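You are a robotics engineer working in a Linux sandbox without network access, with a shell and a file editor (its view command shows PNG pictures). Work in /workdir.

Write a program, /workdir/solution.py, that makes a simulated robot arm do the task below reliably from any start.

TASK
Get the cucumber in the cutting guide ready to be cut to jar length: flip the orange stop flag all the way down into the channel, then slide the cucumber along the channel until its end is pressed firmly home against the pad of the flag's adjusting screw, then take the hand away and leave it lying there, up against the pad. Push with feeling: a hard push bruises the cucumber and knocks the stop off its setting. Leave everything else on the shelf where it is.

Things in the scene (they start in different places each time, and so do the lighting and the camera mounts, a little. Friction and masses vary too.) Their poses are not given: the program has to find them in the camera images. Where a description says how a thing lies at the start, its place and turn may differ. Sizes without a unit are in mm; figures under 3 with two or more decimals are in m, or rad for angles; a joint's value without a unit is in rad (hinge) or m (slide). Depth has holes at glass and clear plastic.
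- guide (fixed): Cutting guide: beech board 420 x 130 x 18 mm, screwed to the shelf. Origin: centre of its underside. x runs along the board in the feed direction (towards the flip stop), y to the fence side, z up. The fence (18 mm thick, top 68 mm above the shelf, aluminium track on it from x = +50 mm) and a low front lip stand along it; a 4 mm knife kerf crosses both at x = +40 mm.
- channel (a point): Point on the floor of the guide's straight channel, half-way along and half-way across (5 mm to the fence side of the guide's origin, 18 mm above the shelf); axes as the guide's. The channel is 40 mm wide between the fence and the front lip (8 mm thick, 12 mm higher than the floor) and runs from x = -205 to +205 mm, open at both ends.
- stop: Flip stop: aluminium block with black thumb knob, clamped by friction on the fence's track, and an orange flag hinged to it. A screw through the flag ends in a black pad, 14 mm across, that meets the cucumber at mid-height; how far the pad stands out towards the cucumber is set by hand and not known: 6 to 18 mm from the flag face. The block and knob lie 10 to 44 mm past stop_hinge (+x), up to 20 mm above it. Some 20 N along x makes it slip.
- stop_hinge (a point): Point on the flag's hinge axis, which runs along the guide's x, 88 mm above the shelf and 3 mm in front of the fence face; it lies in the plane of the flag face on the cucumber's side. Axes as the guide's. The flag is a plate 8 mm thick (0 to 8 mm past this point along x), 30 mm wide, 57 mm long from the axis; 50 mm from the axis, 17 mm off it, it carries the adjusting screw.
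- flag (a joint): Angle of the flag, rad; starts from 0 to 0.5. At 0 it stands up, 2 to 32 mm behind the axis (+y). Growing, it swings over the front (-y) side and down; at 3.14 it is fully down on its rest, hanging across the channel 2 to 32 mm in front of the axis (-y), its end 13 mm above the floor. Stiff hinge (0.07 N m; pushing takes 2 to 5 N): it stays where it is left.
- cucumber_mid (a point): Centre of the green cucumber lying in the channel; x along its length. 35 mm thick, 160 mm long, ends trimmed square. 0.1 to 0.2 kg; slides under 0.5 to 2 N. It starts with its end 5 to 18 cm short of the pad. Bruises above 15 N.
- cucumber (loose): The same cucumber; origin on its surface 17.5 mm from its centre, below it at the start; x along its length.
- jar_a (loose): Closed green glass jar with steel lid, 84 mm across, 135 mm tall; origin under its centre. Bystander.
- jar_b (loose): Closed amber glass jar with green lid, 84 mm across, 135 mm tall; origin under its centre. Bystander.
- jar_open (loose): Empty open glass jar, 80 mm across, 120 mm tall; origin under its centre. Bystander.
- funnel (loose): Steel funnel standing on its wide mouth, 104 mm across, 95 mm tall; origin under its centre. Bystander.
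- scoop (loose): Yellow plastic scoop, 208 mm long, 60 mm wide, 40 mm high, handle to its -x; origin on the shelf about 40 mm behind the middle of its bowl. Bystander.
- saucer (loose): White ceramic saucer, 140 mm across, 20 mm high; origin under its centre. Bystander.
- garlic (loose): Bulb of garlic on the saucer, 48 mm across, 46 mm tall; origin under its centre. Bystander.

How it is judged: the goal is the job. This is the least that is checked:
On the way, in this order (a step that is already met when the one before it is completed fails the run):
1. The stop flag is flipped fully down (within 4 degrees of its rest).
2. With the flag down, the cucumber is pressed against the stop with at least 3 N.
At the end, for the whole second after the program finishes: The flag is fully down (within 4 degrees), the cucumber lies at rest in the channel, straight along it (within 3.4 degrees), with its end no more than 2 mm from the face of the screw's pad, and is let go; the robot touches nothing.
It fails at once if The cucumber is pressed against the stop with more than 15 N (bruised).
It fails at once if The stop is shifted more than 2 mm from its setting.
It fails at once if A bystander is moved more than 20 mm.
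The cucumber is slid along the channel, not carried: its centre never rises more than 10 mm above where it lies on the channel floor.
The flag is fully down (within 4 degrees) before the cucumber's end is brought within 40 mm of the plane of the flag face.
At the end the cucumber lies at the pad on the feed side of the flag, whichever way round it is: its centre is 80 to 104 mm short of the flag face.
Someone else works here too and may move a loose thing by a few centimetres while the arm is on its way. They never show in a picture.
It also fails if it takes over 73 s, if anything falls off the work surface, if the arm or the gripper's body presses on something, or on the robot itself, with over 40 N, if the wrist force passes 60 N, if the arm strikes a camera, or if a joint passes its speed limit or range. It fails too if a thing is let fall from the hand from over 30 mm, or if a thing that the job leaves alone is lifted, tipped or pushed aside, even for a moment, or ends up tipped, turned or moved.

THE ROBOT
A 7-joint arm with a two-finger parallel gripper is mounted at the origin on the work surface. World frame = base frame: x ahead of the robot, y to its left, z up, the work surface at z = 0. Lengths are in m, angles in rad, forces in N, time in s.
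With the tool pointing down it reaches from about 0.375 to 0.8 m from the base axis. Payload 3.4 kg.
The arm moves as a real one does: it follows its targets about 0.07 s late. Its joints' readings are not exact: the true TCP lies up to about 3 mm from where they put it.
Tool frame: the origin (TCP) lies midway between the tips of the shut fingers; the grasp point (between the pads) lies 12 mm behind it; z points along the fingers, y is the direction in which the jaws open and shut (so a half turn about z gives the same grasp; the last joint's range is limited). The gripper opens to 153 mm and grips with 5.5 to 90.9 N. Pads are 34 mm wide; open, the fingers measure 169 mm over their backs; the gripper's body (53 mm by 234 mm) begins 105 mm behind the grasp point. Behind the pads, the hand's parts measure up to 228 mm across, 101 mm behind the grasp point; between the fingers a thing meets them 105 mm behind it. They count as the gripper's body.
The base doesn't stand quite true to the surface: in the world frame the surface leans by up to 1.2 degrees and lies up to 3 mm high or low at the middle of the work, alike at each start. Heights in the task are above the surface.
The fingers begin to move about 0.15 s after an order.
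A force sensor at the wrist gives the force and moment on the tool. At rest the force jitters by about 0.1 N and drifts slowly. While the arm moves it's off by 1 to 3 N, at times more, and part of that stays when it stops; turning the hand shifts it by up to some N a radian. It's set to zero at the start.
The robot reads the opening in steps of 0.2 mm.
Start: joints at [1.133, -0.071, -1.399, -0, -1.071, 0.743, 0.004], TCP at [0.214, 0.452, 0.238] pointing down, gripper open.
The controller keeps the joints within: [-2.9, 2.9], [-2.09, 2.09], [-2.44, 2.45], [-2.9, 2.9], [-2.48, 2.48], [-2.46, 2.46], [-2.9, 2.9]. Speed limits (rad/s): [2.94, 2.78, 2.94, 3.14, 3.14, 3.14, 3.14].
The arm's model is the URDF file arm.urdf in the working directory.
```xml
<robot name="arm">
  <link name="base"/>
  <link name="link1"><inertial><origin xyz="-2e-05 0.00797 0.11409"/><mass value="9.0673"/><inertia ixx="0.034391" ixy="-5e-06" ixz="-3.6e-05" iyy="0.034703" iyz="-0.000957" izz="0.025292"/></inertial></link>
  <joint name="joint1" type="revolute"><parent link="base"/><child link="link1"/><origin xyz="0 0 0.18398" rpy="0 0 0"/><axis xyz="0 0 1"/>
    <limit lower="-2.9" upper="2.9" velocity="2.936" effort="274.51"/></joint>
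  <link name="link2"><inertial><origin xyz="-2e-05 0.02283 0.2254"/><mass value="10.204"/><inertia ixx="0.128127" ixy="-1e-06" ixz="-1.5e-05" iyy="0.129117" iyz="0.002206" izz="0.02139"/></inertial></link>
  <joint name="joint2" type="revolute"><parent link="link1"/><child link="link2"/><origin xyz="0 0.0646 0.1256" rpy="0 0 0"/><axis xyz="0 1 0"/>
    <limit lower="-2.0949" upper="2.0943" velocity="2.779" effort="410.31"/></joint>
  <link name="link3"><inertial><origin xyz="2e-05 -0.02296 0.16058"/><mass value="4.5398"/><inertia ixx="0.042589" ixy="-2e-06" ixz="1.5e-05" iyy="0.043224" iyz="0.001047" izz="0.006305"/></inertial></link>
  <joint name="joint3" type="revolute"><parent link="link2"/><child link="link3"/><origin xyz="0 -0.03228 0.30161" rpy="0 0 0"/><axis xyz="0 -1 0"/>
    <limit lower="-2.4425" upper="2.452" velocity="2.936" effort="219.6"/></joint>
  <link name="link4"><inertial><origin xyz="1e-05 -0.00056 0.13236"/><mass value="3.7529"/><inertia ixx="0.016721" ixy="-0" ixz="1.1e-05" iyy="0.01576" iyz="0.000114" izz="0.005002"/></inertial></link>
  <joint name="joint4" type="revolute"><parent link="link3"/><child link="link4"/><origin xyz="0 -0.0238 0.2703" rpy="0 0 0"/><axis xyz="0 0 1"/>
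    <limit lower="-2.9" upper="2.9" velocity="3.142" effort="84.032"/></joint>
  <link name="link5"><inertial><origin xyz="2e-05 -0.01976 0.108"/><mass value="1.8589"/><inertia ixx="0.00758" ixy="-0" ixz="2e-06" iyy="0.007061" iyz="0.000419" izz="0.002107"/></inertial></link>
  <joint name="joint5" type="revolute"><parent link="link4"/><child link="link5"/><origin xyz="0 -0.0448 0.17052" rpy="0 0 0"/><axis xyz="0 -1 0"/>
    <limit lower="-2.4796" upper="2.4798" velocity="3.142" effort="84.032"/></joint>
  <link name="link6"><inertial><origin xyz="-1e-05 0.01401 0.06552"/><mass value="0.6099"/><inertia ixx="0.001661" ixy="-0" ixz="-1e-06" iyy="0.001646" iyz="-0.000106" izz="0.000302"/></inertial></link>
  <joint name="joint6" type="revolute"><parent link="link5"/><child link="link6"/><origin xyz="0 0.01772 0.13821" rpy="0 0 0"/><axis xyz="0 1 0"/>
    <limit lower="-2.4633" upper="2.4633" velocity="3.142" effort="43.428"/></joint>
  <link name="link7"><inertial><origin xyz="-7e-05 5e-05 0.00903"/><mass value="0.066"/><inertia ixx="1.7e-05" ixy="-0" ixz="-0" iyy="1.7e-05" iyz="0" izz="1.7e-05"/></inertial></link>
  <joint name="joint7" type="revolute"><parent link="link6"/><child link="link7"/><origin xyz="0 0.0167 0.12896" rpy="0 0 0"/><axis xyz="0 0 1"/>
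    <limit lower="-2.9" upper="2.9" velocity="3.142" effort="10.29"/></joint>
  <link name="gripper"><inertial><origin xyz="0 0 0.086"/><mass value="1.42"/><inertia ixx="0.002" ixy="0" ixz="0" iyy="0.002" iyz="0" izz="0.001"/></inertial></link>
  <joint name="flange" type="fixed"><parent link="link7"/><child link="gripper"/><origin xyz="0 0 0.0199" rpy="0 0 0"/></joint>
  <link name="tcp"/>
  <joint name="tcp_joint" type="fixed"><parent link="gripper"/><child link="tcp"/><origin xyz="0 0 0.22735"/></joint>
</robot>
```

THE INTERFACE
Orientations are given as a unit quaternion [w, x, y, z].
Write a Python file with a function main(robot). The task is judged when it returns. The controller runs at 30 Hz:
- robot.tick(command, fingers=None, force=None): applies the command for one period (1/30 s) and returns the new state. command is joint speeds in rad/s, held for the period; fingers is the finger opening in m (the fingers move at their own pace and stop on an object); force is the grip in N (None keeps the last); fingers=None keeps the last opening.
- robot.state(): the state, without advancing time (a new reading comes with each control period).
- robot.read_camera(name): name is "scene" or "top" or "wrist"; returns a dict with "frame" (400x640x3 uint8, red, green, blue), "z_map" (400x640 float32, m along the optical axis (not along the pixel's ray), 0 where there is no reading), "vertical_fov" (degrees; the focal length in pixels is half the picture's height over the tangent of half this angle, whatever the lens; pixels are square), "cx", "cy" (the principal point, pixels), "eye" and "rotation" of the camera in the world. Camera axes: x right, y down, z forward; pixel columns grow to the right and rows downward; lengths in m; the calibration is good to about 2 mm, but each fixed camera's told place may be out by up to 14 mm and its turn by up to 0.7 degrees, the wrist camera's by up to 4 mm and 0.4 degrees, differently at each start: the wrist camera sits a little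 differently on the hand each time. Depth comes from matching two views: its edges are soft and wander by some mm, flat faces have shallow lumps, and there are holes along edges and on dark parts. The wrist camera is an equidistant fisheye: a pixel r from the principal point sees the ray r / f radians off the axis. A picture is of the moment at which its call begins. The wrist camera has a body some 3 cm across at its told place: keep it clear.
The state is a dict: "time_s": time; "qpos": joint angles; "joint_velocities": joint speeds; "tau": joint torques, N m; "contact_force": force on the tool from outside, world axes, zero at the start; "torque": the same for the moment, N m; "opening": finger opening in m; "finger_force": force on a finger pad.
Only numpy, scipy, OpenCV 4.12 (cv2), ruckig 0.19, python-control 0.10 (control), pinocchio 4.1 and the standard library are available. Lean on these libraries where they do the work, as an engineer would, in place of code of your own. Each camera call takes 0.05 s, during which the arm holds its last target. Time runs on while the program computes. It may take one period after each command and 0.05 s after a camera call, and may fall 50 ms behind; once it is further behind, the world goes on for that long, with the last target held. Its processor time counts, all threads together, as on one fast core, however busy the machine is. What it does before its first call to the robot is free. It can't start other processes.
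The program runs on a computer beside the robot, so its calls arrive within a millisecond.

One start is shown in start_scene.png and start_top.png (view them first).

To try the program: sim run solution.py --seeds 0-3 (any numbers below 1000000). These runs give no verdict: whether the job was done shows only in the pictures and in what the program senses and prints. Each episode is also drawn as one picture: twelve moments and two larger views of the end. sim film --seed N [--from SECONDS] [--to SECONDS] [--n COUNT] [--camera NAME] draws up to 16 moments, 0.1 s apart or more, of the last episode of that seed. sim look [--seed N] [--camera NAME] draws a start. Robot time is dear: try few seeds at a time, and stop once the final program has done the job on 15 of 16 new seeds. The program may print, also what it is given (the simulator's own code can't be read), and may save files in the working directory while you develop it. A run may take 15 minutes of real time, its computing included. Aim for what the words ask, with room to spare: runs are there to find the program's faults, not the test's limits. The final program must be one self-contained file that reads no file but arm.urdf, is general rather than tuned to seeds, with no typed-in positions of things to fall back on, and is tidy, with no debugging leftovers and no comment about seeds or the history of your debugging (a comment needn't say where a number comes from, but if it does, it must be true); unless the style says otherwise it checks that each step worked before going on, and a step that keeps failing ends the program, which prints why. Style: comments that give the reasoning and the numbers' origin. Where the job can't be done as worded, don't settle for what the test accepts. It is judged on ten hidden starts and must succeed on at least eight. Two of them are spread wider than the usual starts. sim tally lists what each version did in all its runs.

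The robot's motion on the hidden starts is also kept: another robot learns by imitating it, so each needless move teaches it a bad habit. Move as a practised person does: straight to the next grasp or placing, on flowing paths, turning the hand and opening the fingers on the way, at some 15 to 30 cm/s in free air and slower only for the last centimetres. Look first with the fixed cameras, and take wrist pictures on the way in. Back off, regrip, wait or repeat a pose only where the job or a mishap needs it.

View /workdir/start_scene.png

View /workdir/start_top.png

```bash
cd /workdir; ls -la; sim --help; cat arm.urdf | head -20; nproc; python3 --version
```

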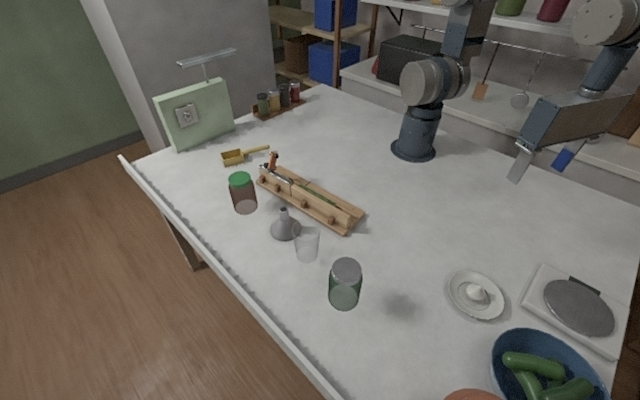

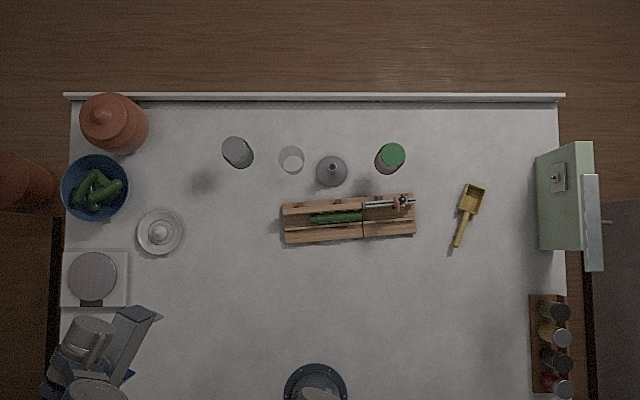

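```text
total 728
drwxr-xr-x  3 agent agent   4096 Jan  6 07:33 .
drwxr-xr-x 23 root  root    4096 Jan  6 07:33 ..
-rw-r--r--  1 agent agent   3488 Jan  1  1970 arm.urdf
drwxr-xr-x  2 agent agent   4096 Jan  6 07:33 pics
-rw-r--r--  1 agent agent 335994 Jan  1  1970 start_scene.png
-rw-r--r--  1 agent agent 386640 Jan  1  1970 start_top.png
usage: sim [-h] {run,look,film,tally} ...

positional arguments:
  {run,look,film,tally}

options:
  -h, --help            show this help message and exit
<robot name="arm">
  <link name="base"/>
  <link name="link1"><inertial><origin xyz="-2e-05 0.00797 0.11409"/><mass value="9.0673"/><inertia ixx="0.034391" ixy="-5e-06" ixz="-3.6e-05" iyy="0.034703" iyz="-0.000957" izz="0.025292"/></inertial></link>
  <joint name="joint1" type="revolute"><parent link="base"/><child link="link1"/><origin xyz="0 0 0.18398" rpy="0 0 0"/><axis xyz="0 0 1"/>
    <limit lower="-2.9" upper="2.9" velocity="2.936" effort="274.51"/></joint>
  <link name="link2"><inertial><origin xyz="-2e-05 0.02283 0.2254"/><mass value="10.204"/><inertia ixx="0.128127" ixy="-1e-06" ixz="-1.5e-05" iyy="0.129117" iyz="0.002206" izz="0.02139"/></inertial></link>
  <joint name="joint2" type="revolute"><parent link="link1"/><child link="link2"/><origin xyz="0 0.0646 0.1256" rpy="0 0 0"/><axis xyz="0 1 0"/>
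    <limit lower="-2.0949" upper="2.0943" velocity="2.779" effort="410.31"/></joint>
  <link name="link3"><inertial><origin xyz="2e-05 -0.02296 0.16058"/><mass value="4.5398"/><inertia ixx="0.042589" ixy="-2e-06" ixz="1.5e-05" iyy="0.043224" iyz="0.001047" izz="0.006305"/></inertial></link>
  <joint name="joint3" type="revolute"><parent link="link2"/><child link="link3"/><origin xyz="0 -0.03228 0.30161" rpy="0 0 0"/><axis xyz="0 -1 0"/>
    <limit lower="-2.4425" upper="2.452" velocity="2.936" effort="219.6"/></joint>
  <link name="link4"><inertial><origin xyz="1e-05 -0.00056 0.13236"/><mass value="3.7529"/><inertia ixx="0.016721" ixy="-0" ixz="1.1e-05" iyy="0.01576" iyz="0.000114" izz="0.005002"/></inertial></link>
  <joint name="joint4" type="revolute"><parent link="link3"/><child link="link4"/><origin xyz="0 -0.0238 0.2703" rpy="0 0 0"/><axis xyz="0 0 1"/>
    <limit lower="-2.9" upper="2.9" velocity="3.142" effort="84.032"/></joint>
  <link name="link5"><inertial><origin xyz="2e-05 -0.01976 0.108"/><mass value="1.8589"/><inertia ixx="0.00758" ixy="-0" ixz="2e-06" iyy="0.007061" iyz="0.000419" izz="0.002107"/></inertial></link>
  <joint name="joint5" type="revolute"><parent link="link4"/><child link="link5"/><origin xyz="0 -0.0448 0.17052" rpy="0 0 0"/><axis xyz="0 -1 0"/>
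    <limit lower="-2.4796" upper="2.4798" velocity="3.142" effort="84.032"/></joint>
  <link name="link6"><inertial><origin xyz="-1e-05 0.01401 0.06552"/><mass value="0.6099"/><inertia ixx="0.001661" ixy="-0" ixz="-1e-06" iyy="0.001646" iyz="-0.000106" izz="0.000302"/></inertial></link>
  <joint name="joint6" type="revolute"><parent link="link5"/><child link="link6"/><origin xyz="0 0.01772 0.13821" rpy="0 0 0"/><axis xyz="0 1 0"/>
    <limit lower="-2.4633" upper="2.4633" velocity="3.142" effort="43.428"/></joint>
4
Python 3.13.15
```

```bash
cd /workdir; for c in run look film tally; do sim $c --help; done; ls pics; for s in 0 1 2 3 4 5; do sim look --seed $s --camera top; done; sim look --seed 0 --camera wrist; ls pics
```

```text
usage: sim run [-h] [--seeds SEEDS] [--film] program

positional arguments:
  program

options:
  -h, --help     show this help message and exit
  --seeds SEEDS
  --film
usage: sim look [-h] [--seed SEED] [--camera CAMERA]

options:
  -h, --help       show this help message and exit
  --seed SEED
  --camera CAMERA
usage: sim film [-h] [--seed SEED] [--from START] [--to STOP] [--n N]
                [--camera CAMERA]

options:
  -h, --help       show this help message and exit
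  --seed SEED
  --from START
  --to STOP
  --n N
  --camera CAMERA
usage: sim tally [-h] [program]

positional arguments:
  program

options:
  -h, --help  show this help message and exit
picture: /workdir/pics/look_1.png
picture: /workdir/pics/look_2.png
picture: /workdir/pics/look_3.png
picture: /workdir/pics/look_4.png
picture: /workdir/pics/look_5.png
picture: /workdir/pics/look_6.png
picture: /workdir/pics/look_7.png
look_1.png
look_2.png
look_3.png
look_4.png
look_5.png
look_6.png
look_7.png
```

```bash
cd /workdir; python3 -c "
import cv2,numpy as np
ims=[cv2.imread(f'pics/look_{i}.png') for i in range(1,7)]
print(ims[0].shape)
cv2.imwrite('m.png',np.vstack([np.hstack(ims[i:i+2]) for i in (0,2,4)]))"
```

View /workdir/m.png

View /workdir/pics/look_7.png

```text
(400, 640, 3)
```

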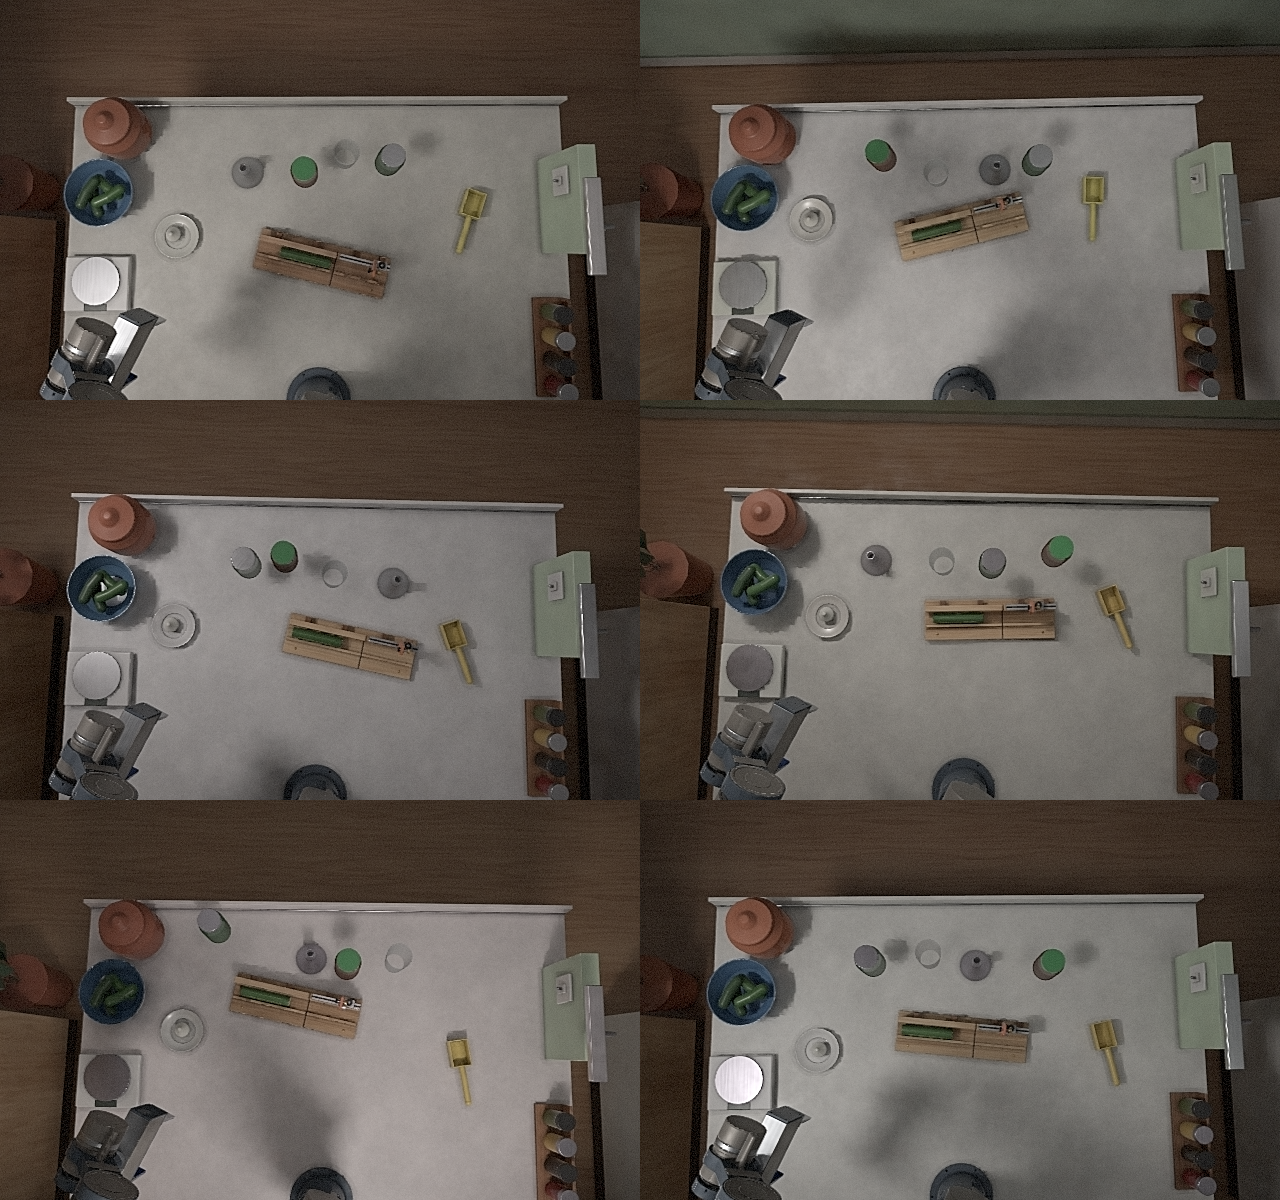

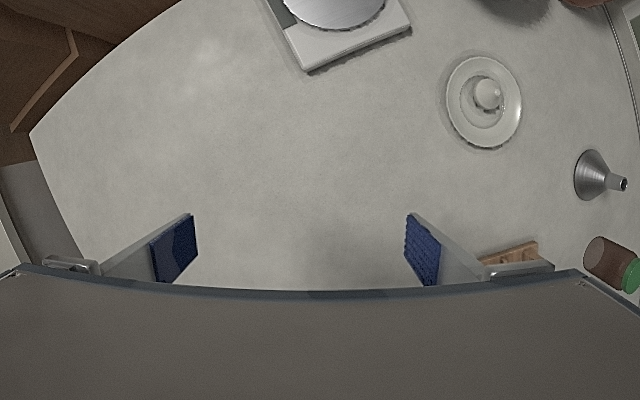

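```bash
cd /workdir; mkdir -p d; cat > grab.py <<'E'
import numpy as np, pickle, time, os
def main(robot):
    d={n:robot.read_camera(n) for n in ("top","scene","wrist")}
    d['state']=robot.state()
    k=len([f for f in os.listdir('d') if f.startswith('s')])
    name=f"d/s_{time.time_ns()}.pkl"
    pickle.dump(d,open(name,'wb'))
    print(name)
    for n in ("top","scene","wrist"):
        print(n,{k:np.round(v,4).tolist() for k,v in d[n].items() if k not in('frame','z_map')})
    print(d['state'])
E
sim run grab.py --seeds 0-5; ls d
```

```text
seed 0: ran (1.45 s)
  peaks (forces smoothed over 0.04 s; joint_speed as a share of its limit): {'wrist_N': 0.03, 'joint_speed': 0.0}
  printed:
    d/s_1799220872139016944.pkl
    top {'vertical_fov': 46.8533, 'cx': 322.2492, 'cy': 200.6152, 'eye': [0.4815, -0.0248, 1.4875], 'rotation': [0.0373, -0.7015, 0.711, -0.0316]}
    scene {'vertical_fov': 68.9822, 'cx': 317.0993, 'cy': 199.1099, 'eye': [1.0747, 0.4726, 0.7601], 'rotation': [-0.1507, 0.3441, 0.8598, -0.346]}
    wrist {'vertical_fov': 65.7065, 'cx': 320.9038, 'cy': 198.8865, 'eye': [0.259, 0.5077, 0.4464], 'rotation': [0.1071, 0.9698, -0.2177, -0.0239]}
    {'time_s': 0.15, 'qpos': array([ 1.13268500e+00, -7.04791957e-02, -1.39857996e+00,  1.03547893e-04,
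           -1.07125354e+00,  7.42822296e-01,  3.73423974e-03]), 'joint_velocities': array([-7.67335367e-04,  3.13196396e-04, -6.36422914e-05, -3.24087781e-04,
            1.62380587e-03,  1.01429788e-03, -5.81960412e-04]), 'tau': array([-9.12862710e-02, -3.75611544e+01,  4.32614158e+01, -1.90958857e+00,
            3.16992836e+00,  5.62752566e-02, -1.50592999e-02]), 'contact_force': array([-0.01137981,  0.08568855, -0.07350362]), 'torque': array([ 0.0028975 , -0.00653244, -0.00246636]), 'finger_force': 0.0, 'opening': 0.152865}
seed 1: ran (1.45 s)
  peaks (forces smoothed over 0.04 s; joint_speed as a share of its limit): {'wrist_N': 0.03, 'joint_speed': 0.0}
  printed:
    d/s_1799220872303753436.pkl
    top {'vertical_fov': 46.8533, 'cx': 322.2492, 'cy': 200.6152, 'eye': [0.4541, -0.0113, 1.5023], 'rotation': [0.0434, -0.6987, 0.7134, -0.0312]}
    scene {'vertical_fov': 68.9822, 'cx': 317.0993, 'cy': 199.1099, 'eye': [1.0809, 0.4539, 0.7138], 'rotation': [-0.1546, 0.3581, 0.8527, -0.3475]}
    wrist {'vertical_fov': 65.7065, 'cx': 320.9038, 'cy': 198.8865, 'eye': [0.259, 0.5077, 0.4464], 'rotation': [0.1071, 0.9698, -0.2177, -0.0239]}
    {'time_s': 0.15, 'qpos': array([ 1.13269679e+00, -7.04743464e-02, -1.39860986e+00,  1.09298013e-04,
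           -1.07129053e+00,  7.42775127e-01,  3.70120391e-03]), 'joint_velocities': array([-3.60513828e-05, -7.85788770e-04, -1.13649898e-03,  5.61195761e-04,
           -4.01680425e-04, -3.48617552e-05,  5.65811707e-04]), 'tau': array([-9.05752803e-02, -3.75561695e+01,  4.32784030e+01, -1.92693209e+00,
            3.18013577e+00,  5.62866911e-02, -2.58466588e-03]), 'contact_force': array([ 0.06086537,  0.01111106, -0.00808409]), 'torque': array([-0.00221183,  0.00448212, -0.00767443]), 'finger_force': 0.0, 'opening': 0.152865}
seed 2: ran (1.45 s)
  peaks (forces smoothed over 0.04 s; joint_speed as a share of its limit): {'wrist_N': 0.03, 'joint_speed': 0.0}
  printed:
    d/s_1799220872308907299.pkl
    top {'vertical_fov': 46.8533, 'cx': 322.2492, 'cy': 200.6152, 'eye': [0.4726, 0.0017, 1.5167], 'rotation': [-0.0342, 0.711, -0.7012, 0.0408]}
    scene {'vertical_fov': 68.9822, 'cx': 317.0993, 'cy': 199.1099, 'eye': [1.0914, 0.4854, 0.738], 'rotation': [-0.1426, 0.3505, 0.8542, -0.3567]}
    wrist {'vertical_fov': 65.7065, 'cx': 320.9038, 'cy': 198.8865, 'eye': [0.259, 0.5077, 0.4464], 'rotation': [0.1071, 0.9698, -0.2177, -0.0239]}
    {'time_s': 0.15, 'qpos': array([ 1.13271135e+00, -7.04414552e-02, -1.39860184e+00,  8.56691004e-05,
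           -1.07125402e+00,  7.42795102e-01,  3.68735920e-03]), 'joint_velocities': array([ 7.90924516e-04,  7.10741897e-05,  3.92531302e-04, -2.53887025e-04,
           -2.50871054e-04, -7.86930624e-04, -1.52008363e-04]), 'tau': array([-9.98868506e-02, -3.75626387e+01,  4.32549880e+01, -1.92118751e+00,
            3.17812425e+00,  5.29964045e-02,  1.23902383e-02]), 'contact_force': array([-0.06188834,  0.02026245,  0.01177711]), 'torque': array([ 0.00340711, -0.00312799,  0.00081658]), 'finger_force': 0.0, 'opening': 0.152865}
seed 3: ran (1.45 s)
  peaks (forces smoothed over 0.04 s; joint_speed as a share of its limit): {'wrist_N': 0.03, 'joint_speed': 0.0}
  printed:
    d/s_1799220872045448579.pkl
    top {'vertical_fov': 46.8533, 'cx': 322.2492, 'cy': 200.6152, 'eye': [0.4847, -0.0146, 1.5157], 'rotation': [-0.0315, 0.7147, -0.6983, 0.0233]}
    scene {'vertical_fov': 68.9822, 'cx': 317.0993, 'cy': 199.1099, 'eye': [1.0933, 0.4717, 0.7397], 'rotation': [-0.1443, 0.3512, 0.8547, -0.3539]}
    wrist {'vertical_fov': 65.7065, 'cx': 320.9038, 'cy': 198.8865, 'eye': [0.259, 0.5077, 0.4464], 'rotation': [0.1071, 0.9698, -0.2177, -0.0239]}
    {'time_s': 0.15, 'qpos': array([ 1.13270224e+00, -7.04422530e-02, -1.39859488e+00,  9.04127015e-05,
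           -1.07123405e+00,  7.42750807e-01,  3.68133388e-03]), 'joint_velocities': array([ 5.63558140e-04,  1.67701701e-04,  7.51767416e-04, -6.72198221e-04,
           -2.68974047e-04, -3.05747523e-04,  3.73992024e-05]), 'tau': array([-1.04725560e-01, -3.75572751e+01,  4.32713217e+01, -1.92730523e+00,
            3.15916754e+00,  6.58421183e-02, -1.18200602e-02]), 'contact_force': array([ 0.01809206, -0.03603976, -0.09761818]), 'torque': array([ 0.01612112,  0.01078373, -0.00502387]), 'finger_force': 0.0, 'opening': 0.152865}
seed 4: ran (1.45 s)
  peaks (forces smoothed over 0.04 s; joint_speed as a share of its limit): {'wrist_N': 0.03, 'joint_speed': 0.0}
  printed:
    d/s_1799220879567146923.pkl
    top {'vertical_fov': 46.8533, 'cx': 322.2492, 'cy': 200.6152, 'eye': [0.4568, -0.0256, 1.5021], 'rotation': [-0.046, 0.708, -0.7041, 0.0301]}
    scene {'vertical_fov': 68.9822, 'cx': 317.0993, 'cy': 199.1099, 'eye': [1.09, 0.4943, 0.7464], 'rotation': [-0.1552, 0.3587, 0.8468, -0.3608]}
    wrist {'vertical_fov': 65.7065, 'cx': 320.9038, 'cy': 198.8865, 'eye': [0.259, 0.5077, 0.4464], 'rotation': [0.1071, 0.9698, -0.2177, -0.0239]}
    {'time_s': 0.15, 'qpos': array([ 1.13273005e+00, -7.04771062e-02, -1.39860021e+00,  9.55900385e-05,
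           -1.07124159e+00,  7.42778289e-01,  3.67932973e-03]), 'joint_velocities': array([ 0.00147404, -0.00042439,  0.00017343,  0.00027714,  0.00077473,
            0.00019858,  0.00068496]), 'tau': array([-8.79176344e-02, -3.75570531e+01,  4.32717470e+01, -1.91812189e+00,
            3.17519337e+00,  6.64564433e-02,  1.77184491e-03]), 'contact_force': array([ 0.07478179, -0.03078701,  0.10253126]), 'torque': array([-0.01218667,  0.00588661, -0.00830265]), 'finger_force': 0.0, 'opening': 0.152865}
seed 5: ran (1.45 s)
  peaks (forces smoothed over 0.04 s; joint_speed as a share of its limit): {'wrist_N': 0.03, 'joint_speed': 0.0}
  printed:
    d/s_1799220879109410934.pkl
    top {'vertical_fov': 46.8533, 'cx': 322.2492, 'cy': 200.6152, 'eye': [0.4682, -0.002, 1.4923], 'rotation': [0.0319, -0.6987, 0.7138, -0.0356]}
    scene {'vertical_fov': 68.9822, 'cx': 317.0993, 'cy': 199.1099, 'eye': [1.0849, 0.4656, 0.7425], 'rotation': [-0.1491, 0.329, 0.8625, -0.3544]}
    wrist {'vertical_fov': 65.7065, 'cx': 320.9038, 'cy': 198.8865, 'eye': [0.259, 0.5077, 0.4464], 'rotation': [0.1071, 0.9698, -0.2177, -0.0239]}
    {'time_s': 0.15, 'qpos': array([ 1.13271357e+00, -7.04882465e-02, -1.39861022e+00,  7.96596602e-05,
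           -1.07122970e+00,  7.42737492e-01,  3.68222563e-03]), 'joint_velocities': array([ 9.81386242e-05,  1.11658776e-03,  8.83194653e-04, -3.65645468e-04,
            3.11655916e-04, -3.11374761e-04,  1.78020959e-04]), 'tau': array([-9.92587346e-02, -3.75643053e+01,  4.32687813e+01, -1.93098847e+00,
            3.16872078e+00,  5.69156743e-02, -1.41463114e-02]), 'contact_force': array([-0.11146248, -0.12458413,  0.05824361]), 'torque': array([-0.00748877, -0.00012753,  0.00150808]), 'finger_force': 0.0, 'opening': 0.152865}
6 run
s_1799220872045448579.pkl
s_1799220872139016944.pkl
s_1799220872303753436.pkl
s_1799220872308907299.pkl
s_1799220879109410934.pkl
s_1799220879567146923.pkl
```

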